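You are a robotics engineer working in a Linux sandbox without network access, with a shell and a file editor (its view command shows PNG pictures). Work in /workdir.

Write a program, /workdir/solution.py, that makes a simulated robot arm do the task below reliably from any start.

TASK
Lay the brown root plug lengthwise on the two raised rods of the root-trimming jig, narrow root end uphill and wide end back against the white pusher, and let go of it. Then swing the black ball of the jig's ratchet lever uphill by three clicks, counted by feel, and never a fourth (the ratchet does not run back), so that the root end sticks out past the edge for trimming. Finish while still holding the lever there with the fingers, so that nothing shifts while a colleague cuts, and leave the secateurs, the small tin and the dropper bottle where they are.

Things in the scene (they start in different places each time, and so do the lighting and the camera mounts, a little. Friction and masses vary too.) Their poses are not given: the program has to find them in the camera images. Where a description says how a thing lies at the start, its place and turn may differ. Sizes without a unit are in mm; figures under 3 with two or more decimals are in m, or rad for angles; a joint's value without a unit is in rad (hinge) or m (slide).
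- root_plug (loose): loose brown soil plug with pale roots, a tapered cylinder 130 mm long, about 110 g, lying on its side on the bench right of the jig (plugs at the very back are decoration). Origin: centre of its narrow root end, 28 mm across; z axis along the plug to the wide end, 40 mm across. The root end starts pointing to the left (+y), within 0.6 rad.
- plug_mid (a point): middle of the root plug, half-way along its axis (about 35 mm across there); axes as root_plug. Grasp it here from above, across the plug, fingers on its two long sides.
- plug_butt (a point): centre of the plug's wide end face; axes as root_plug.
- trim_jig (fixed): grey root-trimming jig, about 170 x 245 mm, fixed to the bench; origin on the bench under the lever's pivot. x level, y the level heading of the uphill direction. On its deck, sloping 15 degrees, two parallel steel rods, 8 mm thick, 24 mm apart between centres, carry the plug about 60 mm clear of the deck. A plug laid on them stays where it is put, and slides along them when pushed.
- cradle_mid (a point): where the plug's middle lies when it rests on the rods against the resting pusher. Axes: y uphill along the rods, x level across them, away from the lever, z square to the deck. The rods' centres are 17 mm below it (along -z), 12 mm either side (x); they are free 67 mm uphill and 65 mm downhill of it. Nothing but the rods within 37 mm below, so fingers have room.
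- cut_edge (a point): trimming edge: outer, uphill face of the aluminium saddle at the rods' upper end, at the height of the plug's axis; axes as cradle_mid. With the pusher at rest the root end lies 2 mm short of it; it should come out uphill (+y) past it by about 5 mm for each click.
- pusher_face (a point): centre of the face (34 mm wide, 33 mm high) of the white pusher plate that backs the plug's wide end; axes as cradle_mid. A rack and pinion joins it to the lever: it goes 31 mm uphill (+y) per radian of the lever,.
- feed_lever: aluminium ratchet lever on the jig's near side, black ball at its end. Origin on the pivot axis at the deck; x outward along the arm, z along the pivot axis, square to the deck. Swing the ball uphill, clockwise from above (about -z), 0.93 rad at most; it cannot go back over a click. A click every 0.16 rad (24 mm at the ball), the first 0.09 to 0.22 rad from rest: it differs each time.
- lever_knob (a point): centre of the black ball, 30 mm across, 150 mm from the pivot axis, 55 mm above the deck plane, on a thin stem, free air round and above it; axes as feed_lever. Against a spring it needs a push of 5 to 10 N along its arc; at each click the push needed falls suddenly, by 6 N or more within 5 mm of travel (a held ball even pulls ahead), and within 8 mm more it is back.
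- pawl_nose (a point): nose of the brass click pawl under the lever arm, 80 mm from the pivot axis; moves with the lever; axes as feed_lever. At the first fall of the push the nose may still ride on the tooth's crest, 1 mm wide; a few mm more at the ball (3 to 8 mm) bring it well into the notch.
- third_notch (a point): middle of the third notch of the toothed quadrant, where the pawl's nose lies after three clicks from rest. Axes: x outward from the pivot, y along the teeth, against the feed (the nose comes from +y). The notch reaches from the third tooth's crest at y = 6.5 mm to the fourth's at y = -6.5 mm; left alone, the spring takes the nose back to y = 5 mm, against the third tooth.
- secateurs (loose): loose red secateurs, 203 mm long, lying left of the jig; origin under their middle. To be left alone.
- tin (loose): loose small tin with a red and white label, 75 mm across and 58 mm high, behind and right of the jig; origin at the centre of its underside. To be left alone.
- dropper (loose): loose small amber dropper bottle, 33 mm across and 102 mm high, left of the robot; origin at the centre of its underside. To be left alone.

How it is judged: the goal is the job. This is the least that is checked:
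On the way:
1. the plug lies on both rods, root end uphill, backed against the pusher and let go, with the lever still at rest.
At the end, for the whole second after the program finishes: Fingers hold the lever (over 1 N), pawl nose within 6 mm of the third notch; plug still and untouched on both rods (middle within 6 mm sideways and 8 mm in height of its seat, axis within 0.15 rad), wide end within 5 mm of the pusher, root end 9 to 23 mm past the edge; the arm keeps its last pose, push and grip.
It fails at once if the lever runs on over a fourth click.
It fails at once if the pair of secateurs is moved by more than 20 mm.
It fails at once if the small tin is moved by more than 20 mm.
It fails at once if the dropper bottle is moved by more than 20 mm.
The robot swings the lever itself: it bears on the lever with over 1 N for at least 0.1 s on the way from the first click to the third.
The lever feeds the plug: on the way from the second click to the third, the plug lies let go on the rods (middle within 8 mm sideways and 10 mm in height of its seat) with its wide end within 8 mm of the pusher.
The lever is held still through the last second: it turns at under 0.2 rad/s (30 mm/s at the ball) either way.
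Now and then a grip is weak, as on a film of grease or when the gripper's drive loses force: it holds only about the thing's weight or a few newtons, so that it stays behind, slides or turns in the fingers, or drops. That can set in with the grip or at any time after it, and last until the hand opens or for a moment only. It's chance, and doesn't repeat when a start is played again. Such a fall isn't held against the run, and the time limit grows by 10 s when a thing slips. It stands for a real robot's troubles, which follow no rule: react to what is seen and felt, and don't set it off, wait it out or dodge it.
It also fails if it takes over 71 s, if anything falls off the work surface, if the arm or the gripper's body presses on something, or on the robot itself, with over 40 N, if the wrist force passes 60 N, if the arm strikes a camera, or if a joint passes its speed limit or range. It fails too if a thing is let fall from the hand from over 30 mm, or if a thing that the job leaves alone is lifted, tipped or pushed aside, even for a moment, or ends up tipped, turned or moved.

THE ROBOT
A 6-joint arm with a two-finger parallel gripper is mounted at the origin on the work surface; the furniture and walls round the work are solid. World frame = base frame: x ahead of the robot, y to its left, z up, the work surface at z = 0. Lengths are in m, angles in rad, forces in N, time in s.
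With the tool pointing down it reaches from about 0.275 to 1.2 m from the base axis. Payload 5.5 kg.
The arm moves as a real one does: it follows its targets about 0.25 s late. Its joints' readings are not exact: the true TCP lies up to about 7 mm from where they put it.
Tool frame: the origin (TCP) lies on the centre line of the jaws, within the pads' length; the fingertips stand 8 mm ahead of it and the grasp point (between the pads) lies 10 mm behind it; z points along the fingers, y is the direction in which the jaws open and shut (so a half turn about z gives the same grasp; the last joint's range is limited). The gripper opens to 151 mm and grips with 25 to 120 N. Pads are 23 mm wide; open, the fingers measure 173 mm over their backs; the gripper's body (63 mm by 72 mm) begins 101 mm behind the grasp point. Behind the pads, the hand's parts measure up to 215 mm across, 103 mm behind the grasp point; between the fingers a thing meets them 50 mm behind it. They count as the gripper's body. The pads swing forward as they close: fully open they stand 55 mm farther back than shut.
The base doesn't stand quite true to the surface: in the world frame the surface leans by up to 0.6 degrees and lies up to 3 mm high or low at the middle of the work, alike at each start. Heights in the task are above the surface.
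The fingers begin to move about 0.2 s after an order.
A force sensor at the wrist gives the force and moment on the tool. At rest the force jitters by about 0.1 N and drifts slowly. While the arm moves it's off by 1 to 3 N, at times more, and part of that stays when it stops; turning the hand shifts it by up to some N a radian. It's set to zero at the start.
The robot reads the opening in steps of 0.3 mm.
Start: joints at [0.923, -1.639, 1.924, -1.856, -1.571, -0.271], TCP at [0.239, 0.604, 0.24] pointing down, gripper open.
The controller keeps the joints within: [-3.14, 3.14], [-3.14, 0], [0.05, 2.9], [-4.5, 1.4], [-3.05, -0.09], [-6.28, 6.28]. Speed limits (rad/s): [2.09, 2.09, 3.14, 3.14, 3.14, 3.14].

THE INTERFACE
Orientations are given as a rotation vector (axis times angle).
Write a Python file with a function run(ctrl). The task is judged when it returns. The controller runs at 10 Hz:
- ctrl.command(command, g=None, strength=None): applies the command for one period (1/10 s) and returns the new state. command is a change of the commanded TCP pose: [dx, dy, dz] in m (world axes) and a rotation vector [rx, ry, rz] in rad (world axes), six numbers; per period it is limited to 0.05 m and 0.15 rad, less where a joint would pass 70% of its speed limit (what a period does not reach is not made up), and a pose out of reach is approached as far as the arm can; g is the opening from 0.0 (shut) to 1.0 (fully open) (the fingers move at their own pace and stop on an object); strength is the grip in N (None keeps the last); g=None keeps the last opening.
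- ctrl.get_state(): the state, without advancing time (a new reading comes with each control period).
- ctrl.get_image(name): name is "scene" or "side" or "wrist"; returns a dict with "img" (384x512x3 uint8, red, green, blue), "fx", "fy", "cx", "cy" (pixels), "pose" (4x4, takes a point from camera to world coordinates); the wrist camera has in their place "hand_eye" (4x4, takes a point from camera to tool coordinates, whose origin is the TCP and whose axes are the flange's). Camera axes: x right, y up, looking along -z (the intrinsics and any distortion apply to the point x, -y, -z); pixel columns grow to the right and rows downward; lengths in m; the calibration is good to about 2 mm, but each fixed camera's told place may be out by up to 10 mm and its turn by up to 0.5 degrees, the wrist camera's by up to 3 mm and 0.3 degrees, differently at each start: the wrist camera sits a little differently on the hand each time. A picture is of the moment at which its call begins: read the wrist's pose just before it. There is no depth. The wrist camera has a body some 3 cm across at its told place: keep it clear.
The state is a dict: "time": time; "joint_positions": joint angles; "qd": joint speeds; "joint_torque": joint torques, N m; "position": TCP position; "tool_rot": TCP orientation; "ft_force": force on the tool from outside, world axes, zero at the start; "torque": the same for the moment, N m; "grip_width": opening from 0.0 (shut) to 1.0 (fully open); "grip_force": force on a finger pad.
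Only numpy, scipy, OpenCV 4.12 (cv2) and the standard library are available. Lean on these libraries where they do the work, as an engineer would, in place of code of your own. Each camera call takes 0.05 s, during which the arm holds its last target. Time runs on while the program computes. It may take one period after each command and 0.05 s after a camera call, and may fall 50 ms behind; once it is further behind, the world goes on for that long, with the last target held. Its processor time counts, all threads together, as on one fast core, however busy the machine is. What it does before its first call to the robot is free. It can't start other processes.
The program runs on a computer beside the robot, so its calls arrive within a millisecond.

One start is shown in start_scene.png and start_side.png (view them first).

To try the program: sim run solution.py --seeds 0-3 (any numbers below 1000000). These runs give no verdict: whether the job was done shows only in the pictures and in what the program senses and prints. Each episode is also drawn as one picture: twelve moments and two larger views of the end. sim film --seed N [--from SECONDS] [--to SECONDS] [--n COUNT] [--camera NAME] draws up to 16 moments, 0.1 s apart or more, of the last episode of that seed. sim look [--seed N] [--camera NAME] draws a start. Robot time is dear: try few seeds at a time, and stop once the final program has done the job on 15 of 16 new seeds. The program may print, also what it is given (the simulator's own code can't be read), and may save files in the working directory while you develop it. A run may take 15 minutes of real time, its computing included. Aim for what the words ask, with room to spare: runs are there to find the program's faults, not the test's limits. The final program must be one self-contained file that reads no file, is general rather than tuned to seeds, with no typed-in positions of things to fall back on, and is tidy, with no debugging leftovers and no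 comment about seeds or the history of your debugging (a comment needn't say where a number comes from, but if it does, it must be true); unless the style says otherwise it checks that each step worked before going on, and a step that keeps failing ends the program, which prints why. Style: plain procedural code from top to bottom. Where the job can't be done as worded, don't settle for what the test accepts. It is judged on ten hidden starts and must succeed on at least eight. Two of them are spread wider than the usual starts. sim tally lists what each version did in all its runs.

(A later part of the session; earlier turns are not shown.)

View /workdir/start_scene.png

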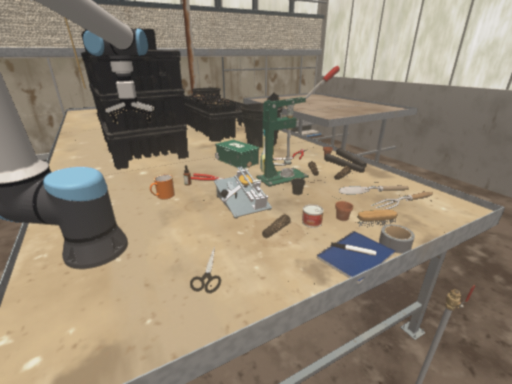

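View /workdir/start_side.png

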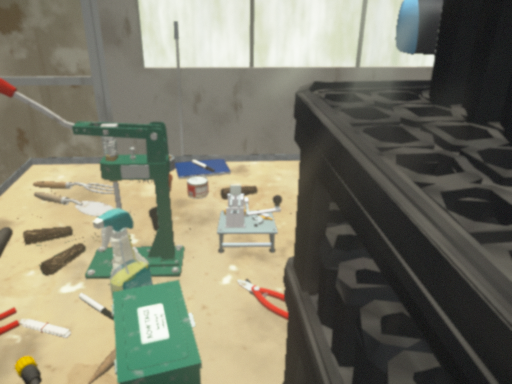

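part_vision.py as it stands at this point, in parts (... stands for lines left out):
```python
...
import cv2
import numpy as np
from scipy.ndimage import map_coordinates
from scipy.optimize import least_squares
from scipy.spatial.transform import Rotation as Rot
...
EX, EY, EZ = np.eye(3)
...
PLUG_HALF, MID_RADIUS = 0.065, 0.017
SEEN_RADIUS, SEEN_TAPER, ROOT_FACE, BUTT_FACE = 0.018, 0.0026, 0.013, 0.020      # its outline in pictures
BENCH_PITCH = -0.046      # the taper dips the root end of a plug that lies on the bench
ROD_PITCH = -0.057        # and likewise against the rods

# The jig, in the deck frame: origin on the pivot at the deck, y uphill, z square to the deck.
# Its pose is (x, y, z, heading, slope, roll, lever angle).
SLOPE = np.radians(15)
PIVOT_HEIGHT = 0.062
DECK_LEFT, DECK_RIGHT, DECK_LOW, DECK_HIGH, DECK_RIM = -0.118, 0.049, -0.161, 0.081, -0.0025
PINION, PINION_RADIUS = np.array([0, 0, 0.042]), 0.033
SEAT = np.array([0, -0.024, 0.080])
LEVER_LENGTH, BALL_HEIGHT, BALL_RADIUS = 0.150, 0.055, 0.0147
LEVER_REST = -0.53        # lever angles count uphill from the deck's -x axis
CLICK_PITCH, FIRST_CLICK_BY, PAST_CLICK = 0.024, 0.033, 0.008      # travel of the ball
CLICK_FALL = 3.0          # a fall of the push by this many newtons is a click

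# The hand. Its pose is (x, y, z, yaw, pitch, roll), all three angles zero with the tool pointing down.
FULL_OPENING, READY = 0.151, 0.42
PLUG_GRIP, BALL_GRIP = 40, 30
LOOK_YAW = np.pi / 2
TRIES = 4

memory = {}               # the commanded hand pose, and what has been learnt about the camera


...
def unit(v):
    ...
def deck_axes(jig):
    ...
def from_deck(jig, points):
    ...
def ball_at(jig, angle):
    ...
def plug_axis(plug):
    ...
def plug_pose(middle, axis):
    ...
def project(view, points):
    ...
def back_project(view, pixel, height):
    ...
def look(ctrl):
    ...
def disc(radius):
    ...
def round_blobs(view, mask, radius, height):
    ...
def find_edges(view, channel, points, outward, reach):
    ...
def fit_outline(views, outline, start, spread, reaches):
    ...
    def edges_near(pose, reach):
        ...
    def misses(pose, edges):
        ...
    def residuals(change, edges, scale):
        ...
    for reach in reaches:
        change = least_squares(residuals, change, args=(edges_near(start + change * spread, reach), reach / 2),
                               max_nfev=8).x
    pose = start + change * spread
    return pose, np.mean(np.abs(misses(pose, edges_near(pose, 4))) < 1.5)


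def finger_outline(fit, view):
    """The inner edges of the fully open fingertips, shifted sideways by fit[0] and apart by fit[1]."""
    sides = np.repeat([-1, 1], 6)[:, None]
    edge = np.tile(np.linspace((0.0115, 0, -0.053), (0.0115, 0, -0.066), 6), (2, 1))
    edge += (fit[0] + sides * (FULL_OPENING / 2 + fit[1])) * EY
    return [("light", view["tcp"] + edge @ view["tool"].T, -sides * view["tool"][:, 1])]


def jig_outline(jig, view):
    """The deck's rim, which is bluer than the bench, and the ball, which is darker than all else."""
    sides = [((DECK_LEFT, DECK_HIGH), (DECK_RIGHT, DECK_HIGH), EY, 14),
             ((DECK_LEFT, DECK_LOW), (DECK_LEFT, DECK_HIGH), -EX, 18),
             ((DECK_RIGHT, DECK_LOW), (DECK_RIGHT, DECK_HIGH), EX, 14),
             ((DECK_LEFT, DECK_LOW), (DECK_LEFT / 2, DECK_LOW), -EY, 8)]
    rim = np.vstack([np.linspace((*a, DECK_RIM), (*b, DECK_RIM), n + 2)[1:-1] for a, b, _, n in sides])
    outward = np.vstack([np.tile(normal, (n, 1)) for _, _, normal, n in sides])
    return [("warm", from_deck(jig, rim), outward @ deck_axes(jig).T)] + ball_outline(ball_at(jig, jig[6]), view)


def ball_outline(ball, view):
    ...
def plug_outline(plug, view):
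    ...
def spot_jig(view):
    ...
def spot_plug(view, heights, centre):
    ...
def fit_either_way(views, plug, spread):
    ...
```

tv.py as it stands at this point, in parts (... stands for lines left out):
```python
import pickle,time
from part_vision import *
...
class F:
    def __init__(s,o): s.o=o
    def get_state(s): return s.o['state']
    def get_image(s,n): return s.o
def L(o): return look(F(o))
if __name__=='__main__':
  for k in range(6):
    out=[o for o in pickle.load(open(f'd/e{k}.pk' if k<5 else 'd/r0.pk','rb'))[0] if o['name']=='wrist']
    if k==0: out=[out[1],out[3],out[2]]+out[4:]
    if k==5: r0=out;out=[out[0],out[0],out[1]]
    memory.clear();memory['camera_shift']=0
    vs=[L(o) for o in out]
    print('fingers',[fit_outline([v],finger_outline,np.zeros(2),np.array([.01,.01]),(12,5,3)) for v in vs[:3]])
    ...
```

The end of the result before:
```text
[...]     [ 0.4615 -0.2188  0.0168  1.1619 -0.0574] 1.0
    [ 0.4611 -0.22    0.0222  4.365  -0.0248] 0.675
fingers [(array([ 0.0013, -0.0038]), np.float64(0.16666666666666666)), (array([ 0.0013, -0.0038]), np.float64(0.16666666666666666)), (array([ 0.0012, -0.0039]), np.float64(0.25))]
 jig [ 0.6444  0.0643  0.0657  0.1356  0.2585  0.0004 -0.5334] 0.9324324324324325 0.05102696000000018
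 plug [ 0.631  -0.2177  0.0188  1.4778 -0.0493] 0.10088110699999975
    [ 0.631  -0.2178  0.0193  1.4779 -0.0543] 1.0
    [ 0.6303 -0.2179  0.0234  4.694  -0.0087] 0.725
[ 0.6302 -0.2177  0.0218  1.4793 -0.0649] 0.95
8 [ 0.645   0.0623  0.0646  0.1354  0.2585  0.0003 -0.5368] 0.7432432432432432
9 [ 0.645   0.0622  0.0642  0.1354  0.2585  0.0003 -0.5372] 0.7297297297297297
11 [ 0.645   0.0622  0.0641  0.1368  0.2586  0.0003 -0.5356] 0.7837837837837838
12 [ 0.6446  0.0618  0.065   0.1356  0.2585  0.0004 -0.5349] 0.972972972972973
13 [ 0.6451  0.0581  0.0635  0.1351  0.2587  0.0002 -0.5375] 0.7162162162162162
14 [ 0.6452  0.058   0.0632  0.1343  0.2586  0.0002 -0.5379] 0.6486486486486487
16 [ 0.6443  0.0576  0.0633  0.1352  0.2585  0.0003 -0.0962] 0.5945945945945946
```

```bash
cd /workdir; python3 - <<'E'
s=open('part_vision.py').read()
a=s.index("def finger_outline");b=s.index("def jig_outline")
s=s[:a]+'''def finger_outline(fit, view):
    """The inner edges of the fully open fingertips: shifted sideways by fit[0], half apart by fit[1] to fit[2]."""
    sides = np.repeat([-1, 1], 8)[:, None]
    edge = np.linspace((0.0115, fit[1], -0.055), (0.0115, fit[2], -0.064), 8)
    edges = np.vstack([edge * [1, -1, 1], edge]) + fit[0] * EY
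    return [("light", view["tcp"] + edges @ view["tool"].T, -sides * view["tool"][:, 1])]


'''+s[b:]
open('part_vision.py','w').write(s)
E
sed -i 's/np.zeros(2),np.array(\[.01,.01\])/np.array([0,.073,.069]),np.array([.01,.01,.01])/' tv.py; python3 tv.py | grep fing
cat > part_motion.py <<'E'


# ---------------------------------------------------------------- motion

def tool_axes(pose):
    return Rot.from_euler("ZYX", [pose[3], -pose[4], pose[5] + np.pi]).as_matrix()


def wrap_yaw(yaw):
    """Keep the yaw within half a turn of the looking yaw, and so the last joint within its range."""
    return (yaw - LOOK_YAW + np.pi) % (2 * np.pi) + LOOK_YAW - np.pi


def hand_pose(position, axes):
    yaw, pitch, roll = Rot.from_matrix(axes * [1, -1, -1]).as_euler("ZYX")
    return np.r_[position, wrap_yaw(yaw), -pitch, roll]


def shifted(pose, offset):
    return np.r_[pose[:3] + offset, pose[3:]]


def at_height(pose, height):
    return np.r_[pose[:2], height, pose[3:]]


def step(ctrl, pose, **grip):
    """Command the pose for one period."""
    last = memory["target"]
    memory["target"] = np.array(pose)
    turn = Rot.from_matrix(tool_axes(pose) @ tool_axes(last).T).as_rotvec()
    return ctrl.command(np.r_[pose[:3] - last[:3], turn], **grip)


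def wait(ctrl, periods, **grip):
    return [step(ctrl, memory["target"], **grip) for _ in range(periods)][-1]


def move(ctrl, pose, speed=0.4, settle=True, carrying=False, **grip):
    """Go straight to the pose. When carrying, stop and return False as soon as the hand is empty."""
    start = memory["target"]
    periods = max(np.linalg.norm(pose[:3] - start[:3]) / (0.1 * speed), np.linalg.norm(pose[3:] - start[3:]) / 0.14, 1)
    pace = np.convolve(np.ones(int(np.ceil(periods))), np.ones(4))
    for share in np.r_[np.cumsum(pace) / pace.sum(), np.ones(10 * settle)]:
        state = step(ctrl, start + share * (pose - start), **grip)
        if carrying and not holds_plug(state):
            return False
        if share == 1 and np.linalg.norm(state["position"] - pose[:3]) < 0.0006 and np.abs(state["qd"]).max() < 0.02:
            break
    return True


def feel(ctrl, direction, distance, speed=0.008, force=3.0):
    """Creep along the direction until something resists, and stop there. False if nothing did."""
    start, free = memory["target"], wait(ctrl, 1)["ft_force"]
    for travel in np.arange(0, distance + 0.3 * speed, 0.1 * speed):
        state = step(ctrl, shifted(start, min(travel + 0.1 * speed, distance) * direction))
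        if np.dot(free - state["ft_force"], direction) > force:
            step(ctrl, np.r_[state["position"], start[3:]])
            return True
    return False


def close_hand(ctrl, strength):
    state = wait(ctrl, 5, g=0.0, strength=strength)
    for _ in range(5):
        last, state = state, wait(ctrl, 1)
        if abs(state["grip_width"] - last["grip_width"]) < 0.003:
            break
    return state


def open_hand(ctrl):
    wait(ctrl, 5, g=READY)


def holds_plug(state):
    return 0.024 < state["grip_width"] * FULL_OPENING < 0.046


# ---------------------------------------------------------------- the jig

def find_jig(ctrl):
    """Search the bench ahead of the robot for the jig, and return its pose."""
    for x, y in ((0.55, 0.14), (0.55, 0.0), (0.50, 0.28), (0.55, -0.15)):
        move(ctrl, np.array([x, y, 0.32, LOOK_YAW, 0, 0]), g=1.0)
        view = look(ctrl)
        fingers, share = fit_outline([view], finger_outline, np.array([0, 0.073, 0.069]), np.full(3, 0.01), (12, 5, 3))
        if share > 0.7:      # the fingers show where the camera really sits, sideways
            memory["camera_shift"] -= fingers[0]
            view["eye"] -= fingers[0] * view["tool"][:, 1]
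        jig = spot_jig(view)
        if jig is not None:
            jig, share = fit_outline([view], jig_outline, jig, np.array([0.02, 0.02, 0.01, 0.1, 0.004, 0.004, 0.05]),
                                     (10, 5, 3))
            dbg("jig", jig, share, fingers)
            if share > 0.65:
                return jig
    raise RuntimeError("the jig is not to be seen")


def refit_jig(view, jig):
    """The jig as seen from close by, which cancels the arm's errors at the present pose; None if it fits badly."""
    fit, share = fit_outline([view], jig_outline, jig, np.array([0.004, 0.004, 0.002, 0.01, 0.001, 0.001, 0.05]),
                             (12, 6, 3))
    dbg("refit", fit - jig, share)
    return fit if share > 0.4 else None


def seat_pose(jig):
    """The pose of a plug that lies on the rods against the resting pusher."""
    return plug_pose(from_deck(jig, SEAT), deck_axes(jig)[:, 1]) + [0, 0, 0, 0, ROD_PITCH]


def bench_level(jig):
    return jig[2] - PIVOT_HEIGHT


def in_deck(jig, point):
    return (point - jig[:3]) @ deck_axes(jig)


# ---------------------------------------------------------------- the plug

def find_plug(ctrl, jig, last_seen):
    """Search where the plug was last seen, then right of the jig and round it, and return its pose."""
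    seat = from_deck(jig, SEAT)[:2]
    searches = [(seat + offset, LOOK_YAW) for offset in ((-0.08, -0.33), (-0.08, -0.05), (-0.08, -0.48), (-0.2, 0.1))]
    heights = bench_level(jig) + MID_RADIUS + np.array([0.0] if last_seen is None else [0.0, 0.04, 0.08, 0.115])
    if last_seen is not None:
        searches.insert(0, (last_seen[:2], memory["target"][3]))
    for centre, yaw in searches:
        move(ctrl, np.r_[centre + 0.04 * np.array([np.cos(yaw), np.sin(yaw)]), 0.33, yaw, 0, 0], g=1.0)
        plug = spot_plug(look(ctrl), heights, centre)
        dbg("spot", plug)
        if plug is not None:
            plug = measure_plug(ctrl, jig, plug)
        if plug is not None:
            return plug
    raise RuntimeError("the plug is not to be seen")


def measure_plug(ctrl, jig, plug):
    """Measure the plug from two close views, ending above it with the hand ready; None if it fits badly."""
    for _ in range(2):
        above = np.r_[plug[:3], wrap_yaw(plug[3]), 0, 0]
        aside = tool_axes(above)[:, 1] * -np.sign(tool_axes(above)[0, 1] or 1)      # towards the robot
        move(ctrl, at_height(shifted(above, 0.06 * aside), max(plug[2] + 0.12, 0.19)), g=1.0)
        views = [look(ctrl)]
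        move(ctrl, at_height(above, 0.17 if near_jig(jig, plug) else plug[2] + 0.07), 0.25, g=READY)
        views.append(look(ctrl))
        plug, share = fit_either_way(views, plug, np.array([0.02, 0.02, 0.02, 0.3, 0.2]))
        dbg("measure", plug, share, plug[2] - bench_level(jig), in_deck(jig, plug[:3]))
        if share < 0.55:
            return None
        if abs(plug[2] - bench_level(jig) - MID_RADIUS) < 0.008 and abs(plug[4] - BENCH_PITCH) < 0.12:
            lying = np.r_[plug[:2], bench_level(jig) + MID_RADIUS, plug[3], BENCH_PITCH]
            plug = fit_outline(views[1:], plug_outline, lying, np.array([0.01, 0.01, 0.0003, 0.1, 0.002]), (6, 3))[0]
        if np.cos(plug[3] - above[3]) > 0.9:
            break
    return plug


def near_jig(jig, plug):
    x, y, _ = in_deck(jig, plug[:3])
    return DECK_LEFT - 0.06 < x < DECK_RIGHT + 0.06 and DECK_LOW - 0.09 < y < DECK_HIGH + 0.06


def plug_picture(ctrl):
    """The strip of the wrist picture that a held plug fills, and the rows of its root and butt halves."""
    view = look(ctrl)
    col, row = np.round(project(view, view["tcp"])).astype(int)
    return view, view["light"][row - 115:row + 115, col - 30:col + 30]


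def plug_slip(gripped, now):
    """How many pixels the plug's roots have moved in the picture since it was gripped."""
    shifts = []
    for top in (50, 130):
        match = cv2.matchTemplate(now, gripped[top:top + 60, 14:46], cv2.TM_CCOEFF_NORMED)
        _, score, _, (col, row) = cv2.minMaxLoc(match)
        dbg("  slip", score, col - 14, row - top)
        shifts.append(np.hypot(col - 14, row - top) if score > 0.5 else np.inf)
    return max(shifts)


def pick_plug(ctrl, jig, plug):
    """Grasp the plug across its middle and lift it a little. Returns a picture of it in the hand, or None."""
    grasp = np.r_[plug[:3], wrap_yaw(plug[3]), plug[4], 0]
    down = tool_axes(grasp)[:, 2]
    grasp = shifted(grasp, GRASP_DEPTH * down)
    guarded = 0.05 if near_jig(jig, plug) else 0.008
    move(ctrl, shifted(grasp, -guarded * down), 0.15)
    if feel(ctrl, down, guarded, 0.013, 4.0):
        dbg("blocked", memory["target"] - grasp)
        move(ctrl, shifted(memory["target"], -0.003 * down))
    grasp = memory["target"]
    state = close_hand(ctrl, PLUG_GRIP)
    dbg("closed", state["grip_width"] * 151, state["grip_force"], state["ft_force"])
    if holds_plug(state):
        gripped = plug_picture(ctrl)[1]
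        if move(ctrl, shifted(grasp, 0.025 * EZ), 0.1, carrying=True):
            if plug_slip(gripped, plug_picture(ctrl)[1]) < 3 and wait(ctrl, 1)["grip_force"] > PLUG_GRIP / 2:
                return gripped
            feel(ctrl, -EZ, 0.025, 0.013)
    print("the plug did not come up firmly; trying again")
    open_hand(ctrl)
    return None


def place_plug(ctrl, jig, gripped):
    """Carry the plug over the rods, lower it on to them, back it against the pusher and let go."""
    up, uphill = deck_axes(jig)[:, 2], deck_axes(jig)[:, 1]

    def over_seat(jig, clear, gap):
        seat = seat_pose(jig)
        return np.r_[seat[:3] + (clear - GRASP_DEPTH) * up + gap * uphill, wrap_yaw(seat[3]), seat[4], 0]

    hover = over_seat(jig, 0.05, 0.008)
    risen = at_height(memory["target"], hover[2])
    if not (move(ctrl, risen, settle=False, carrying=True)
            and move(ctrl, np.r_[risen[:3], hover[3:]], settle=False, carrying=True)
            and move(ctrl, hover, carrying=True)):
        print("the plug dropped on the way")
        return False
    view, now = plug_picture(ctrl)
    close_jig = refit_jig(view, jig)
    jig = jig if close_jig is None else close_jig
    slipped = plug_slip(gripped, now) >= 3
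    clear, gap = (0.04, 0.018) if slipped else (0.008, 0.008)
    if not move(ctrl, over_seat(jig, clear, gap), 0.1, carrying=True):
        print("the plug dropped over the rods")
        return False
    if feel(ctrl, -up, clear + 0.008):
        dbg("rods", in_deck(jig, memory["target"][:3]) - SEAT)
        move(ctrl, shifted(memory["target"], 0.001 * up))
        if not feel(ctrl, -uphill, gap + 0.012):
            print("the pusher was not felt")
        dbg("pusher", in_deck(jig, memory["target"][:3]) - SEAT)
    else:
        print("the rods were not felt")
    open_hand(ctrl)
    move(ctrl, shifted(memory["target"], 0.07 * up), 0.15)
    return True


def plug_is_seated(ctrl, jig):
    """Seen from above the rods: does the plug lie on them, root end uphill, against the pusher?"""
    view = look(ctrl)
    jig = refit_jig(view, jig)
    if jig is None:
        return False
    seat = seat_pose(jig)
    plug, share = fit_either_way([view], seat, np.array([0.005, 0.005, 0.0003, 0.1, 0.003]))
    aside, gap, _ = in_deck(jig, plug[:3]) - SEAT
    dbg("seated", aside, gap, plug - seat, share)
    return share > 0.6 and abs(aside) < 0.004 and abs(gap) < 0.0035 and np.cos(plug[3] - seat[3]) > np.cos(0.08)


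def lay_plug(ctrl, jig):
    last_seen = None
    for _ in range(TRIES):
        plug = find_plug(ctrl, jig, last_seen)
        gripped = pick_plug(ctrl, jig, plug)
        if gripped is not None and place_plug(ctrl, jig, gripped):
            if plug_is_seated(ctrl, jig):
                return
            print("the plug does not lie right; trying again")
        last_seen = ctrl.get_state()["position"]
        move(ctrl, at_height(memory["target"], max(0.19, last_seen[2])), 0.25, settle=False, g=READY)
    raise RuntimeError("the plug could not be laid on the rods")


# ---------------------------------------------------------------- the lever

def ball_grasp(jig, angle):
    """The hand pose for the ball: square to the deck, x towards the pivot, one finger behind the ball."""
    inward, down = deck_axes(jig) @ [np.cos(angle), -np.sin(angle), 0], -deck_axes(jig)[:, 2]
    return hand_pose(ball_at(jig, angle) + 0.008 * down, np.c_[inward, np.cross(down, inward), down])


def holds_ball(state):
    return 0.023 < state["grip_width"] * FULL_OPENING < 0.033 and state["grip_force"] > BALL_GRIP / 2


def swing(ctrl, jig, rest, clicks):
    """Grip the ball and swing it on until just past the third click, noting each click's travel in clicks.

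    Returns False, with the ball still in the fingers, if the grip gives or a click fails to come."""
    def pose_at(travel):
        return shifted(ball_grasp(jig, rest + travel / LEVER_LENGTH), give)

    give = np.zeros(3)
    start = travel = (jig[6] - rest) * LEVER_LENGTH + 0.0015      # a little ahead, so as not to press the lever back
    move(ctrl, pose_at(travel), 0.12)
    free = wait(ctrl, 1)["ft_force"]
    state = close_hand(ctrl, BALL_GRIP)
    dbg("ball", state["grip_width"] * 151, state["grip_force"], (state["ft_force"] - free) @ tool_axes(memory["target"]))
    pushes, still = [], 0
    while holds_ball(state):
        axes = tool_axes(memory["target"])
        force = (state["ft_force"] - free) @ axes
        reached = travel - np.dot(state["position"] - memory["target"][:3], axes[:, 1])
        if reached > start + 0.001:
            pushes.append(force[1])
        fall = max(np.convolve(pushes[-12:], [0.5, 0.5], "valid")) - np.mean(pushes[-2:]) if len(pushes) > 3 else 0
        memory.setdefault("trace", []).append((reached, *force, fall))  # dbg
        if len(clicks) < 3:
            if fall > CLICK_FALL and reached > (clicks[-1] + CLICK_PITCH - 0.008 if clicks else 0.006):
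                clicks.append(reached)
            elif reached > (clicks[-1] + CLICK_PITCH if clicks else FIRST_CLICK_BY) + 0.008:
                print("a click is overdue; letting go to see where the ratchet holds the lever")
                return False
        goal = clicks[2] + PAST_CLICK if len(clicks) == 3 else np.inf
        still = still + 1 if travel >= goal else 0
        if still > 7:
            dbg("end", reached, force, clicks)
            return True
        travel = max(travel, min(travel + 0.0009, goal))
        if not still:      # yield to whatever force is not along the arc
            strain = np.clip(force - np.clip(force, -2, 2), -10, 10) * [1, 0, 1]
            give += 1.5e-5 * axes @ strain
        state = step(ctrl, pose_at(travel))
    print("the grip on the ball gave; gripping again")
    return False


def feed_plug(ctrl, jig):
    up, rest, clicks = deck_axes(jig)[:, 2], None, []
    angle = jig[6]
    for _ in range(TRIES):
        move(ctrl, shifted(ball_grasp(jig, angle), 0.07 * up), g=READY)
        seen = refit_jig(look(ctrl), np.r_[jig[:6], angle])
        if seen is None:
            continue
        rest = seen[6] if rest is None else rest
        travel = (seen[6] - rest) * LEVER_LENGTH
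        if travel > (clicks[-1] + CLICK_PITCH / 2 if clicks else 0.008):      # a click went by while the grip was poor
            clicks.append(travel)
        if swing(ctrl, seen, rest, clicks):
            return clicks
        open_hand(ctrl)
        move(ctrl, shifted(memory["target"], 0.05 * up), 0.15, settle=False)
        angle = rest + (clicks[-1] if clicks else 0) / LEVER_LENGTH
    raise RuntimeError("the lever could not be swung by three clicks")


def run(ctrl):
    state = ctrl.get_state()
    memory.clear()
    memory.update(camera_shift=0.0, target=hand_pose(state["position"], Rot.from_rotvec(state["tool_rot"]).as_matrix()))
    try:
        jig = find_jig(ctrl)
        lay_plug(ctrl, jig)
        clicks = feed_plug(ctrl, jig)
    except RuntimeError as error:
        print("stopped:", error)
        return
    print("done: holding the lever; clicks at", ", ".join(f"{1000 * click:.0f}" for click in clicks), "mm of travel")
E
sed -i 's/^PLUG_GRIP, BALL_GRIP = 40, 30/&\nGRASP_DEPTH = 0.002       # how far the TCP goes below the plug'"'"'s axis/' part_vision.py
cat > part_log.py <<'E'

_run = run
_t=[0]
def dbg(*a):
    np.set_printoptions(precision=4,suppress=True,linewidth=200); print(f'[{_t[0]:.1f}]',*[round(float(x),4) if isinstance(x,(float,np.floating)) else x for x in a])
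HOOK=None
def run(ctrl):
    import pickle, os, time
    out, log = [], []
    class W:
        def command(self, c, g=None, strength=None):
            if HOOK: g,strength=HOOK(log,g,strength)
            s = ctrl.command(c, g=g, strength=strength); _t[0]=s['time']; log.append(dict(s, cmd=np.array(c), g=g)); return s
        def get_state(self): return ctrl.get_state()
        def get_image(self, n):
            s = ctrl.get_state(); im = ctrl.get_image(n); out.append(dict(im, state=s, name=n)); return im
    try:
        _run(W()); 
        for n in ('scene','side','wrist'): W().get_image(n)
    finally:
        k=0
        while True:
            try: f=open(f'd/r{k}.pk','xb'); break
            except FileExistsError: k+=1
        print('log', k); pickle.dump((out, log, memory.get('trace')), f)
E
cat > mk.sh <<'E'
cat part_vision.py part_motion.py part_log.py $1 > dev.py
cat part_vision.py part_motion.py | grep -v -e '^ *dbg(' -e '# dbg$' > solution.py
E
sh mk.sh; sim run dev.py --seeds 0-2
```

```text
fingers [(array([0.002 , 0.073 , 0.0689]), np.float64(1.0)), (array([0.002 , 0.073 , 0.0689]), np.float64(1.0)), (array([0.002 , 0.0731, 0.0688]), np.float64(1.0))]
fingers [(array([0.0023, 0.0719, 0.0678]), np.float64(1.0)), (array([0.0022, 0.0718, 0.0679]), np.float64(1.0)), (array([0.0022, 0.0718, 0.0678]), np.float64(1.0))]
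fingers [(array([0.0007, 0.0728, 0.0688]), np.float64(1.0)), (array([0.0007, 0.0728, 0.0686]), np.float64(1.0)), (array([0.0007, 0.0727, 0.0688]), np.float64(1.0))]
fingers [(array([0.0026, 0.0727, 0.0687]), np.float64(1.0)), (array([0.0026, 0.0725, 0.0687]), np.float64(0.8125)), (array([0.0026, 0.0727, 0.0687]), np.float64(1.0))]
fingers [(array([0.0026, 0.0722, 0.0681]), np.float64(1.0)), (array([0.0027, 0.0722, 0.0681]), np.float64(1.0)), (array([0.0026, 0.0721, 0.0681]), np.float64(1.0))]
fingers [(array([0.0026, 0.0727, 0.0687]), np.float64(1.0)), (array([0.0026, 0.0727, 0.0687]), np.float64(1.0)), (array([-0.0008,  0.0693,  0.0652]), np.float64(0.625))]
seed 0: ran (39.24 s, 0.24 s of it while the program computed)
  peaks (forces smoothed over 0.04 s; joint_speed as a share of its limit): {'wrist_N': 13.53, 'joint_speed': 0.46}
  printed:
    [2.5] jig [ 0.6303  0.0597  0.067  -0.2448  0.2585  0.0016 -0.5323] 0.8784 [0.002  0.073  0.0689]
    [4.7] spot [ 0.5363 -0.1821  0.0142  4.8079 -0.0405]
    [9.3] measure [ 0.5402 -0.1778  0.0229  4.808  -0.0351] 0.9625 0.0178 [-0.0299 -0.2551  0.0217]
    [12.4] closed 34.6419 41.0572 [-0.2008 -2.0259  1.9469]
    [13.5]   slip 0.9919 0 2
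    [13.5]   slip 0.996 0 2
    [18.3] refit [ 0.0008 -0.002  -0.0026 -0.0017  0.     -0.0001 -0.0079] 0.7297
    [18.3]   slip 0.9856 0 2
    [18.3]   slip 0.9848 0 2
    [21.3] rods [ 0.0003  0.008  -0.0046]
    [23.0] pusher [ 0.0003  0.0024 -0.0036]
    [24.8] refit [ 0.0006 -0.0024 -0.0025 -0.0006 -0.     -0.     -0.0067] 0.7297
    [24.8] seated -0.0003 0.0016 [ 0.0001  0.0017 -0.0002  0.0062  0.0005] 0.925
    [26.6] refit [-0.0001 -0.0017 -0.0031  0.      0.0002 -0.0002 -0.0074] 0.7162
    [28.9] ball 27.3783 29.3711 [-4.5746  7.2307 -6.7582]
    [37.8] end 0.0744 [ 2.7699 10.7629 -2.7247] [np.float64(0.01933953663201883), np.float64(0.04273293505843818), np.float64(0.06715918182563523)]
    done: holding the lever; clicks at 19, 43, 67 mm of travel
    log 2
seed 1: ran (38.63 s, 0.23 s of it while the program computed)
  peaks (forces smoothed over 0.04 s; joint_speed as a share of its limit): {'wrist_N': 11.63, 'joint_speed': 0.47}
  printed:
    [2.5] jig [ 0.625   0.1337  0.0643  0.2227  0.2589  0.0004 -0.5346] 0.9324 [-0.0006  0.0728  0.0686]
    [4.5] spot [ 0.5659 -0.2734  0.0218  0.2792 -0.0546]
    [7.9] measure [ 0.5659 -0.2712  0.0218  0.2794 -0.0522] 0.9875 0.0195 [-0.1471 -0.3801  0.0567]
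    [11.1] closed 34.9213 39.3906 [-2.4135  2.1728  8.9975]
    [12.2]   slip 0.9975 0 0
    [12.2]   slip 0.9972 0 0
    [16.5] refit [ 0.001  -0.0009 -0.0008 -0.0011 -0.     -0.     -0.0039] 0.7568
    [16.5]   slip 0.9949 0 0
    [16.5]   slip 0.9952 0 0
    [19.7] rods [ 0.0002  0.0079 -0.0063]
    [21.7] pusher [ 0.0001 -0.0002 -0.0054]
    [23.5] refit [ 0.0011 -0.0015 -0.0013 -0.0014 -0.     -0.     -0.0012] 0.7703
    [23.5] seated -0.0002 0.0017 [-0.0006  0.0017 -0.0003  6.2946  0.0005] 0.975
    [25.3] refit [ 0.0004 -0.0012 -0.0012 -0.0013  0.0001 -0.0002 -0.0029] 0.7027
    [27.5] ball 27.3783 29.9515 [-2.404   6.0545 -2.919 ]
    [37.2] end 0.0812 [ 1.6184 10.3387 -0.5654] [np.float64(0.025360905923120798), np.float64(0.050702559838487905), np.float64(0.07408833091924964)]
    done: holding the lever; clicks at 25, 51, 74 mm of travel
    log 1
seed 2: ran (39.62 s, 0.22 s of it while the program computed)
  peaks (forces smoothed over 0.04 s; joint_speed as a share of its limit): {'wrist_N': 19.26, 'joint_speed': 0.46}
  printed:
    [2.5] jig [ 0.6151  0.0623  0.0652 -0.2083  0.2591  0.0008 -0.531 ] 0.9054 [0.0021 0.0724 0.0685]
    [4.7] spot [ 0.4289 -0.429   0.0189  5.4921 -0.0462]
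    [8.8] measure [ 0.4297 -0.4243  0.0205  5.4896 -0.0955] 1.0 0.0173 [-0.0809 -0.5087  0.0886]
    [11.9] closed 34.9213 39.0172 [-2.8965  3.669  11.1787]
    [13.1]   slip 0.9969 0 0
    [13.1]   slip 0.9946 0 0
    [18.0] refit [-0.0001 -0.002  -0.0025 -0.0013  0.     -0.0001 -0.005 ] 0.7297
    [18.0]   slip 0.9797 0 0
    [18.0]   slip 0.9484 0 0
    [21.2] rods [ 0.0001  0.0079 -0.0055]
    [23.1] pusher [ 0.      0.0003 -0.0046]
    [24.9] refit [-0.0001 -0.0021 -0.0027 -0.0017  0.     -0.0001 -0.0064] 0.7568
    [24.9] seated -0.0007 0.0016 [-0.0004  0.0019 -0.0002  0.0032  0.0005] 0.925
    [26.7] refit [-0.0017 -0.0026 -0.0026 -0.0027  0.0001 -0.0002 -0.006 ] 0.7162
    [28.9] ball 27.3783 29.5781 [-3.8674  7.7301 -4.7152]
    [38.2] end 0.0779 [-1.0051 10.2825 -2.3122] [np.float64(0.022894114494647882), np.float64(0.046292401342689915), np.float64(0.07068337917604636)]
    done: holding the lever; clicks at 23, 46, 71 mm of travel
    log 3
seed 0 drawn, picture: /workdir/pics/film_10_0.png
seed 1 drawn, picture: /workdir/pics/film_10_1.png
seed 2 drawn, picture: /workdir/pics/film_10_2.png
3 run
```

View /workdir/pics/film_10_0.png

```bash
cd /workdir; cat > tr.py <<'E'
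import pickle,sys,cv2,numpy as np
rows=[]
for k in sys.argv[1:]:
    out,log,tr=pickle.load(open(f'd/r{k}.pk','rb'))
    im=np.full((260,900,3),255,np.uint8)
    for f in (0,3,5,10): cv2.line(im,(0,200-f*15),(900,200-f*15),(200,200,200))
    if tr:
        tr=np.array(tr)
        for c,col in((1,(200,200,0)),(3,(0,200,0)),(2,(0,0,0)),(4,(0,0,255))):
            cv2.polylines(im,[np.c_[tr[:,0]*9000,200-15*tr[:,c]].astype(np.int32)],False,col,1,cv2.LINE_AA)
    cv2.putText(im,k,(5,20),0,.7,(0,0,0))
    rows.append(np.hstack([im,cv2.resize(out[-1]['img'][:260,100:400,::-1],(300,260)),cv2.resize(out[-3]['img'][155:220,215:290,::-1],(300,260),interpolation=2),cv2.resize(out[-2]['img'][150:237,200:300,::-1],(300,260),interpolation=2)]))
cv2.imwrite('m.png',np.vstack(rows))
E
python3 tr.py 1 2 3
```

View /workdir/m.png

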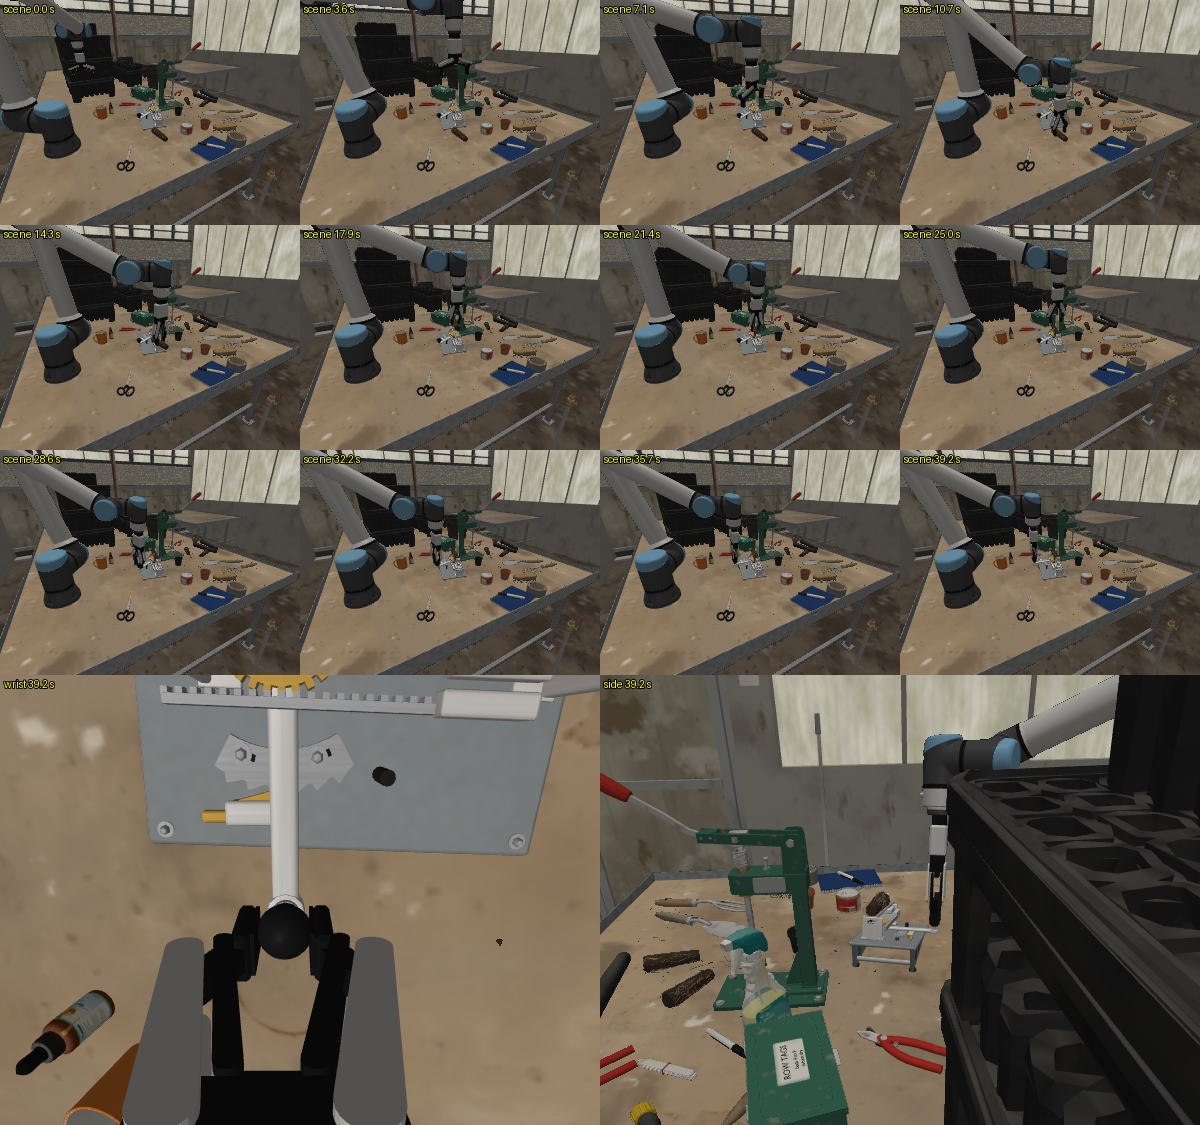

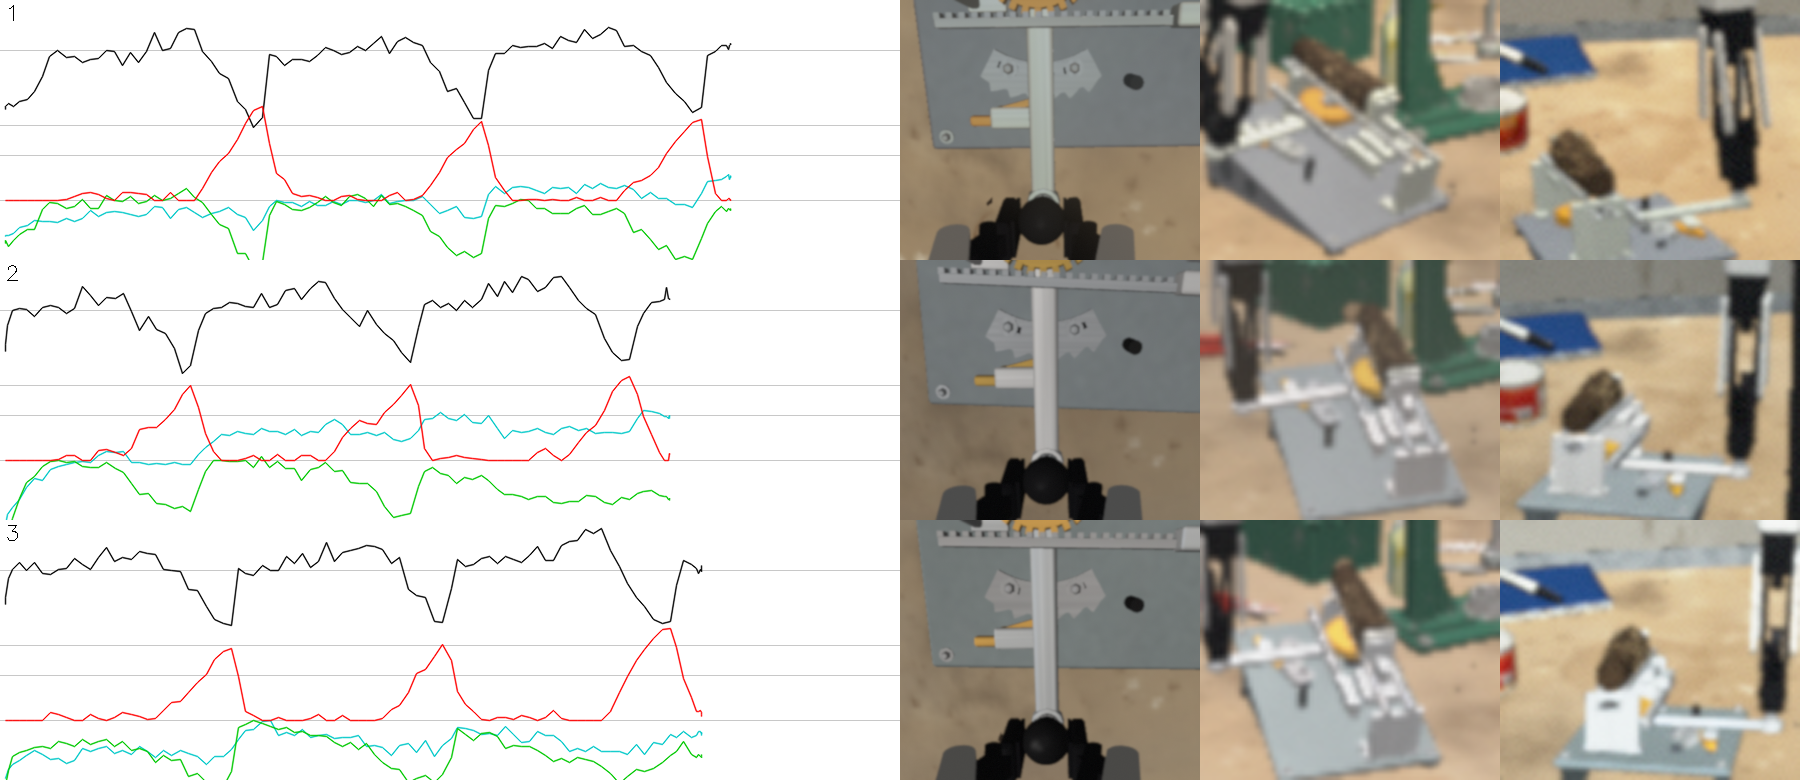

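```bash
cd /workdir; sed -i 's/SEAT = np.array(\[0, -0.024, 0.080\])/SEAT = np.array([0, -0.024, 0.077])/' part_vision.py; sed -i 's/feel(ctrl, -up, clear + 0.008)/feel(ctrl, -up, clear + 0.010)/' part_motion.py; sh mk.sh; sim run dev.py --seeds 3-7 | sed 's/np.float64//g'
```

```text
seed 3: ran (39.44 s, 0.24 s of it while the program computed)
  peaks (forces smoothed over 0.04 s; joint_speed as a share of its limit): {'wrist_N': 12.29, 'joint_speed': 0.42}
  printed:
    [2.5] jig [ 0.6055  0.0574  0.0661  0.039   0.2577  0.001  -0.5335] 0.8919 [0.0014 0.0731 0.0691]
    [4.7] spot [ 0.5468 -0.3151  0.0194  3.5769 -0.0731]
    [8.6] measure [ 0.5492 -0.3148  0.0231  3.5723 -0.0377] 0.9875 0.019 [-0.0708 -0.3684  0.0525]
    [11.8] closed 34.6419 39.4786 [-3.2414  1.6698  7.8596]
    [12.9]   slip 0.9969 0 0
    [12.9]   slip 0.9971 0 0
    [17.5] refit [ 0.0011 -0.0022 -0.0017 -0.0017  0.     -0.     -0.0027] 0.7297
    [17.5]   slip 0.995 0 0
    [17.5]   slip 0.9918 0 0
    [20.2] rods [ 0.0001  0.0079 -0.0024]
    [22.1] pusher [ 0.      0.0005 -0.0015]
    [23.9] refit [ 0.001  -0.0023 -0.0014 -0.001  -0.     -0.     -0.0047] 0.7162
    [23.9] seated -0.0005 0.0006 [-0.0005  0.0006 -0.0001  6.2869 -0.    ] 0.975
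    [25.7] refit [ 0.0015 -0.003  -0.002  -0.0022  0.0002 -0.0002 -0.0056] 0.7027
    [27.9] ball 27.3783 29.8878 [-2.7605  6.2442 -3.1921]
    [38.0] end 0.0848 [ 2.9738 11.0309 -1.1638] [(0.029287664140806365), (0.05344760116166509), (0.07777367877485084)]
    done: holding the lever; clicks at 29, 53, 78 mm of travel
    log 6
seed 4: ran (39.84 s, 0.24 s of it while the program computed)
  peaks (forces smoothed over 0.04 s; joint_speed as a share of its limit): {'wrist_N': 19.2, 'joint_speed': 0.47}
  printed:
    [2.5] jig [ 0.6447  0.0876  0.0638 -0.2119  0.2588  0.0007 -0.5327] 0.9189 [0.0016 0.0716 0.0674]
    [4.5] spot [ 0.5282 -0.2783  0.0151  4.8946 -0.0483]
    [9.2] measure [ 0.5317 -0.277   0.0178  4.9011 -0.0725] 0.9125 0.016 [-0.0338 -0.3793  0.0528]
    [12.4] closed 34.6419 39.0842 [-2.8397  3.6198 10.4506]
    [13.5]   slip 0.9961 0 0
    [13.5]   slip 0.996 0 0
    [18.6] refit [ 0.0009 -0.0014 -0.002   0.0007 -0.     -0.     -0.0038] 0.7297
    [18.6]   slip 0.9937 0 0
    [18.6]   slip 0.9921 0 0
    [21.3] rods [ 0.0002  0.008  -0.0022]
    [23.2] pusher [ 0.0002  0.0008 -0.0013]
    [25.0] refit [ 0.0008 -0.0018 -0.0021  0.0004 -0.     -0.     -0.0045] 0.7432
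    [25.0] seated -0.0007 0.001 [-0.0004  0.0012 -0.      0.0043 -0.    ] 0.975
    [26.8] refit [ 0.0013 -0.0017 -0.0025  0.0012  0.0001 -0.0002 -0.0064] 0.7027
    [29.1] ball 27.6576 29.4563 [-4.7584  7.6199 -5.6388]
    [38.4] end 0.0779 [ 2.6722 10.8942 -2.6754] [(0.02199833158125157), (0.045390426427923077), (0.07069857863014509)]
    done: holding the lever; clicks at 22, 45, 71 mm of travel
    log 7
seed 5: ran (38.65 s, 0.25 s of it while the program computed)
  peaks (forces smoothed over 0.04 s; joint_speed as a share of its limit): {'wrist_N': 16.68, 'joint_speed': 0.6}
  printed:
    [2.5] jig [ 0.6389  0.1211  0.0625 -0.1123  0.2605  0.0003 -0.5313] 0.9459 [0.0023 0.0719 0.0679]
    [4.5] spot [ 0.3983 -0.3451  0.0205  2.8094 -0.0551]
    [7.9] measure [ 0.3975 -0.3483  0.0204  2.8088 -0.0143] 0.9625 0.02 [-0.1873 -0.4877  0.0864]
    [11.1] closed 34.6419 38.8682 [-3.8584  5.4836 13.7159]
    [12.2]   slip 0.997 0 0
    [12.2]   slip 0.9957 0 0
    [16.7] refit [ 0.0008 -0.0002 -0.0004 -0.0007 -0.     -0.     -0.005 ] 0.7432
    [16.7]   slip 0.9987 0 0
    [16.7]   slip 0.9952 0 0
    [19.5] rods [ 0.0001  0.008  -0.0032]
    [21.4] pusher [ 0.0001  0.0004 -0.0023]
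    [23.2] refit [ 0.0009 -0.0004 -0.0002 -0.0013 -0.     -0.     -0.0073] 0.7297
    [23.2] seated -0.0005 0.0009 [-0.0004  0.0009 -0.      6.2937 -0.0001] 0.875
    [25.1] refit [ 0.003  -0.0029 -0.001  -0.0017  0.0001 -0.0002 -0.0058] 0.7027
    [27.2] ball 27.6576 29.4971 [-4.0624  6.2785 -5.1726]
    [37.2] end 0.0839 [ 2.0826 12.3747 -2.2263] [(0.03007597494693611), (0.053435903132987385), (0.07681135263428113)]
    done: holding the lever; clicks at 30, 53, 77 mm of travel
    log 5
seed 6: ran (36.23 s, 0.23 s of it while the program computed)
  peaks (forces smoothed over 0.04 s; joint_speed as a share of its limit): {'wrist_N': 18.3, 'joint_speed': 0.46}
  printed:
    [2.5] jig [ 0.6266  0.069   0.068  -0.0664  0.2577  0.0013 -0.5328] 0.9189 [0.0021 0.0735 0.0694]
    [4.7] spot [ 0.4575 -0.3072  0.0226  2.234  -0.0551]
    [7.8] measure [ 0.4593 -0.3073  0.0233  2.233  -0.0507] 0.9875 0.0173 [-0.142  -0.3852  0.0551]
    [11.0] closed 34.6419 39.2407 [-4.4758  4.1021 11.4132]
    [12.1]   slip 0.9985 0 0
    [12.1]   slip 0.9987 0 0
    [15.9] refit [ 0.0007 -0.0022 -0.0022  0.0017  0.     -0.0001 -0.0035] 0.7297
    [15.9]   slip 0.9987 0 0
    [15.9]   slip 0.9958 0 0
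    [18.6] rods [ 0.0002  0.008  -0.0023]
    [20.5] pusher [ 0.0001  0.0006 -0.0014]
    [22.3] refit [ 0.0006 -0.0025 -0.0023  0.001   0.     -0.     -0.0046] 0.7297
    [22.3] seated -0.0007 0.0006 [-0.0006  0.0007 -0.0001  0.0038  0.0001] 0.95
    [24.1] refit [ 0.0009 -0.0033 -0.0027  0.0002  0.0002 -0.0002 -0.0064] 0.7162
    [26.3] ball 27.3783 29.6257 [-4.4041  8.0446 -4.5445]
    [34.8] end 0.0705 [ 4.0081 11.0101  0.8643] [(0.015716266108026344), (0.04088892569978315), (0.06337959988493011)]
    done: holding the lever; clicks at 16, 41, 63 mm of travel
    log 4
seed 7: ran (36.47 s, 0.27 s of it while the program computed)
  peaks (forces smoothed over 0.04 s; joint_speed as a share of its limit): {'wrist_N': 14.79, 'joint_speed': 0.45}
  printed:
    [2.5] jig [ 0.6048  0.0351  0.0666 -0.0165  0.2575  0.0009 -0.5335] 0.8919 [0.0008 0.0728 0.0689]
    [4.7] spot [ 0.5135 -0.2158  0.0184  0.537  -0.0539]
    [8.0] measure [ 0.5138 -0.2148  0.0215  0.5383 -0.0403] 0.975 0.0169 [-0.0869 -0.2545  0.0203]
    [11.2] closed 34.6419 38.9429 [-4.2087  3.4723 12.2163]
    [12.3]   slip 0.9963 0 0
    [12.3]   slip 0.9943 0 0
    [15.9] refit [ 0.0003 -0.0027 -0.0026  0.0001 -0.     -0.      0.0005] 0.7297
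    [15.9]   slip 0.9964 0 0
    [15.9]   slip 0.9953 0 0
    [18.5] rods [-0.      0.0079 -0.0017]
    [20.4] pusher [-0.0001  0.0004 -0.0008]
    [22.2] refit [ 0.0003 -0.0028 -0.0023  0.0006 -0.     -0.0001 -0.0001] 0.7162
    [22.2] seated -0.0011 0.0008 [-0.0011  0.0009 -0.0001  0.0037  0.0001] 0.975
    [24.1] refit [-0.0003 -0.0031 -0.003  -0.0021  0.0001 -0.0002 -0.005 ] 0.7162
    [26.3] ball 27.3783 29.8182 [-3.3523  7.9264 -2.0783]
    [35.0] end 0.0721 [ 2.1234 10.7253 -0.4811] [(0.017288436443528583), (0.04254124336238499), (0.0650499100684761)]
    done: holding the lever; clicks at 17, 43, 65 mm of travel
    log 8
seed 3 drawn, picture: /workdir/pics/film_15_3.png
seed 4 drawn, picture: /workdir/pics/film_15_4.png
seed 5 drawn, picture: /workdir/pics/film_15_5.png
seed 6 drawn, picture: /workdir/pics/film_15_6.png
seed 7 drawn, picture: /workdir/pics/film_15_7.png
5 run
```

```bash
cd /workdir; sed -i 's/at_height(above, 0.17 if near_jig(jig, plug) else plug\[2\] + 0.07)/at_height(above, max(plug[2] + 0.07, 0.17 if near_jig(jig, plug) else 0))/' part_motion.py
cat > inj.sh <<'E'
# usage: inj.sh name seed 'condition' opening
cat > hook_$1.py <<X

_h={'n':0,'held':0,'ball':0}
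_fj=find_jig
def find_jig(c):
    _h['jig']=_fj(c); return _h['jig']
def HOOK(log,g,strength):
    if not log or 'jig' not in _h: return g,strength
    s=log[-1]; w=s['grip_width']*151; p=s['position']; q=in_deck(_h['jig'],p)-SEAT
    plug=31<w<40 and s['grip_force']>20
    _h['held']+=plug; _h['ball']+=(25<w<30 and s['grip_force']>20); held=_h['held']; ball=_h['ball']
    if _h['n']==0 and ($3): _h['n']=1; dbg('INJECT',q)
    if 1<=_h['n']<=4:
        _h['n']+=1; return (${4:-0.30} if _h['n']<5 else 0.0),strength
    return g,strength
X
cat part_vision.py part_motion.py part_log.py hook_$1.py > dev_$1.py
sim run dev_$1.py --seeds $2 | sed 's/np.float64//g' | grep -v ' slip \| refit ' > out_$1.txt
E
sh inj.sh a 10 'plug and p[2]>0.17 and held>28'; sh inj.sh b 11 'plug and q[1]>-0.27 and p[2]>0.15';  sh inj.sh c 12 'plug and np.hypot(q[0],q[1])<0.012 and q[2]<0.052';  sh inj.sh d 13 'ball>35' 0.34; cat out_?.txt
```

```text
seed 10: ran (48.4 s, 0.65 s of it while the program computed)
  peaks (forces smoothed over 0.04 s; joint_speed as a share of its limit): {'wrist_N': 13.45, 'joint_speed': 0.36}
  printed:
    [2.5] jig [ 0.6446  0.0523  0.0639 -0.1776  0.2593  0.0011 -0.5306] 0.8378 [-0.0003  0.072   0.068 ]
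    [4.7] spot [ 0.4259 -0.3462  0.0198  2.0167 -0.0448]
    [7.8] measure [ 0.4285 -0.3469  0.0181  8.3056 -0.1243] 0.9875 0.0162 [-0.1423 -0.4284  0.0661]
    [10.9] closed 34.9213 39.2127 [-3.0081  4.4581 11.016 ]
    [13.6] INJECT [-0.1422 -0.3634  0.1454]
    the plug dropped on the way
    [16.0] spot [ 0.43   -0.3374  0.0176  1.3695 -0.0415]
    [19.4] measure [ 0.4317 -0.337   0.0193  1.3748 -0.0786] 0.9875 0.0175 [-0.1408 -0.4181  0.0647]
    [22.5] closed 34.9213 39.3224 [-1.9518  3.3148  9.7189]
    [29.8] rods [ 0.0001  0.008  -0.0024]
    [31.7] pusher [ 0.      0.0006 -0.0015]
    [33.5] seated -0.0005 0.0007 [-0.0004  0.0008 -0.      6.2912 -0.0001] 0.975
    [37.5] ball 27.3783 29.5026 [-3.791   6.3353 -5.0007]
    [47.0] end 0.0789 [ 2.2301  9.9636 -1.1764] [(0.022843302004696142), (0.047332206815341324), (0.07170860521498715)]
    done: holding the lever; clicks at 23, 47, 72 mm of travel
    log 9
seed 10 drawn, picture: /workdir/pics/film_16_10.png
1 run
seed 11: ran (46.91 s, 0.66 s of it while the program computed)
  peaks (forces smoothed over 0.04 s; joint_speed as a share of its limit): {'wrist_N': 21.48, 'joint_speed': 0.34}
  printed:
    [2.5] jig [ 0.6258  0.0677  0.0643 -0.1352  0.2591  0.001  -0.5295] 0.9189 [0.0026 0.0722 0.0681]
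    [4.7] spot [ 0.4593 -0.2181  0.0187  1.1634 -0.0582]
    [7.7] measure [ 0.4583 -0.2188  0.0211  1.1625 -0.0079] 0.9875 0.0188 [-0.1274 -0.3072  0.0366]
    [10.9] closed 35.2006 38.8047 [-4.5082  4.9585 14.5979]
    [13.0] INJECT [-0.1268 -0.2488  0.0928]
    the plug dropped on the way
    [15.4] spot [ 0.4604 -0.211   0.0173  1.2759 -0.0507]
    [18.5] measure [ 0.4597 -0.2103  0.0211  1.2771 -0.0258] 0.975 0.0188 [-0.1272 -0.2989  0.0344]
    [21.6] closed 35.2006 38.8264 [-4.6299  5.1418 14.4499]
    [28.8] rods [-0.      0.0078 -0.0024]
    [30.7] pusher [-0.0001  0.0005 -0.0015]
    [32.5] seated -0.0014 0.0009 [-0.0013  0.0011 -0.      0.0036  0.    ] 0.975
    [36.5] ball 27.3783 29.6189 [-4.4333  7.9882 -4.2683]
    [45.5] end 0.0751 [-1.1505 10.3427 -1.0585] [(0.019169978519766304), (0.0444821676769372), (0.06793728120816184)]
    done: holding the lever; clicks at 19, 44, 68 mm of travel
    log 10
seed 11 drawn, picture: /workdir/pics/film_17_11.png
1 run
seed 12: ran (53.73 s, 0.72 s of it while the program computed)
  peaks (forces smoothed over 0.04 s; joint_speed as a share of its limit): {'wrist_N': 18.86, 'joint_speed': 0.44}
  printed:
    [2.5] jig [ 0.6135  0.1358  0.0668 -0.1647  0.2599  0.0008 -0.5319] 0.9459 [0.001  0.0734 0.0692]
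    [4.5] spot [ 0.6217 -0.2518  0.0189  4.5014 -0.0512]
    [9.0] measure [ 0.6238 -0.2518  0.0227  4.5    -0.0304] 0.9125 0.0179 [ 0.0737 -0.3792  0.0552]
    [12.2] closed 34.6419 39.4315 [-3.5467  1.9658  9.173 ]
    [18.2] INJECT [ 0.0033 -0.0039  0.0511]
    the plug dropped over the rods
    [20.5] spot [0.6034 0.0929 0.1277 7.6299 0.1568]
    [23.5] measure [0.6049 0.0947 0.1348 7.6352 0.2257] 0.825 0.13 [-0.0018 -0.0231  0.0765]
    [29.7] closed 35.2006 39.8828 [-2.1162 -1.4405  5.9165]
    [35.1] rods [ 0.      0.0078 -0.0016]
    [36.9] pusher [-0.      0.0011 -0.0007]
    [38.7] seated -0.0007 0.0009 [-0.0006  0.001  -0.      6.282  -0.    ] 0.875
    [42.7] ball 27.3783 29.4191 [-4.7134  6.0974 -6.573 ]
    [52.3] end 0.0805 [ 2.9971 11.5557 -2.4068] [(0.026546018937920225), (0.048974257088043), (0.07334364993167192)]
    done: holding the lever; clicks at 27, 49, 73 mm of travel
    log 11
seed 12 drawn, picture: /workdir/pics/film_18_12.png
1 run
seed 13: ran (42.1 s, 0.25 s of it while the program computed)
  peaks (forces smoothed over 0.04 s; joint_speed as a share of its limit): {'wrist_N': 16.44, 'joint_speed': 0.42}
  printed:
    [2.5] jig [ 0.6423  0.1259  0.0661 -0.1232  0.2603  0.0002 -0.5335] 0.9459 [0.003  0.073  0.0688]
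    [4.5] spot [ 0.6099 -0.2364  0.0208  2.4718 -0.0562]
    [7.6] measure [ 0.6095 -0.2366  0.0227  2.4761 -0.0358] 0.9625 0.0186 [ 0.012  -0.3627  0.0517]
    [10.8] closed 34.6419 39.1933 [-3.7591  4.188  11.7693]
    [18.4] rods [-0.      0.0079 -0.0025]
    [20.3] pusher [-0.0001  0.0004 -0.0016]
    [22.1] seated -0.0009 0.0005 [-0.0008  0.0006  0.      0.0063 -0.0001] 0.95
    [26.1] ball 27.3783 29.574 [-3.5721  5.5011 -4.8201]
    [29.5] INJECT [-0.1395 -0.0301 -0.0297]
    the grip on the ball gave; gripping again
    [34.0] ball 27.3783 29.1775 [-5.5253  3.5771 -8.7943]
    [40.6] end 0.0852 [ 0.872  11.3978 -2.5003] [(0.029149353425572084), (0.05370768043211766), (0.078053493674162)]
    done: holding the lever; clicks at 29, 54, 78 mm of travel
    log 12
seed 13 drawn, picture: /workdir/pics/film_19_13.png
1 run
```

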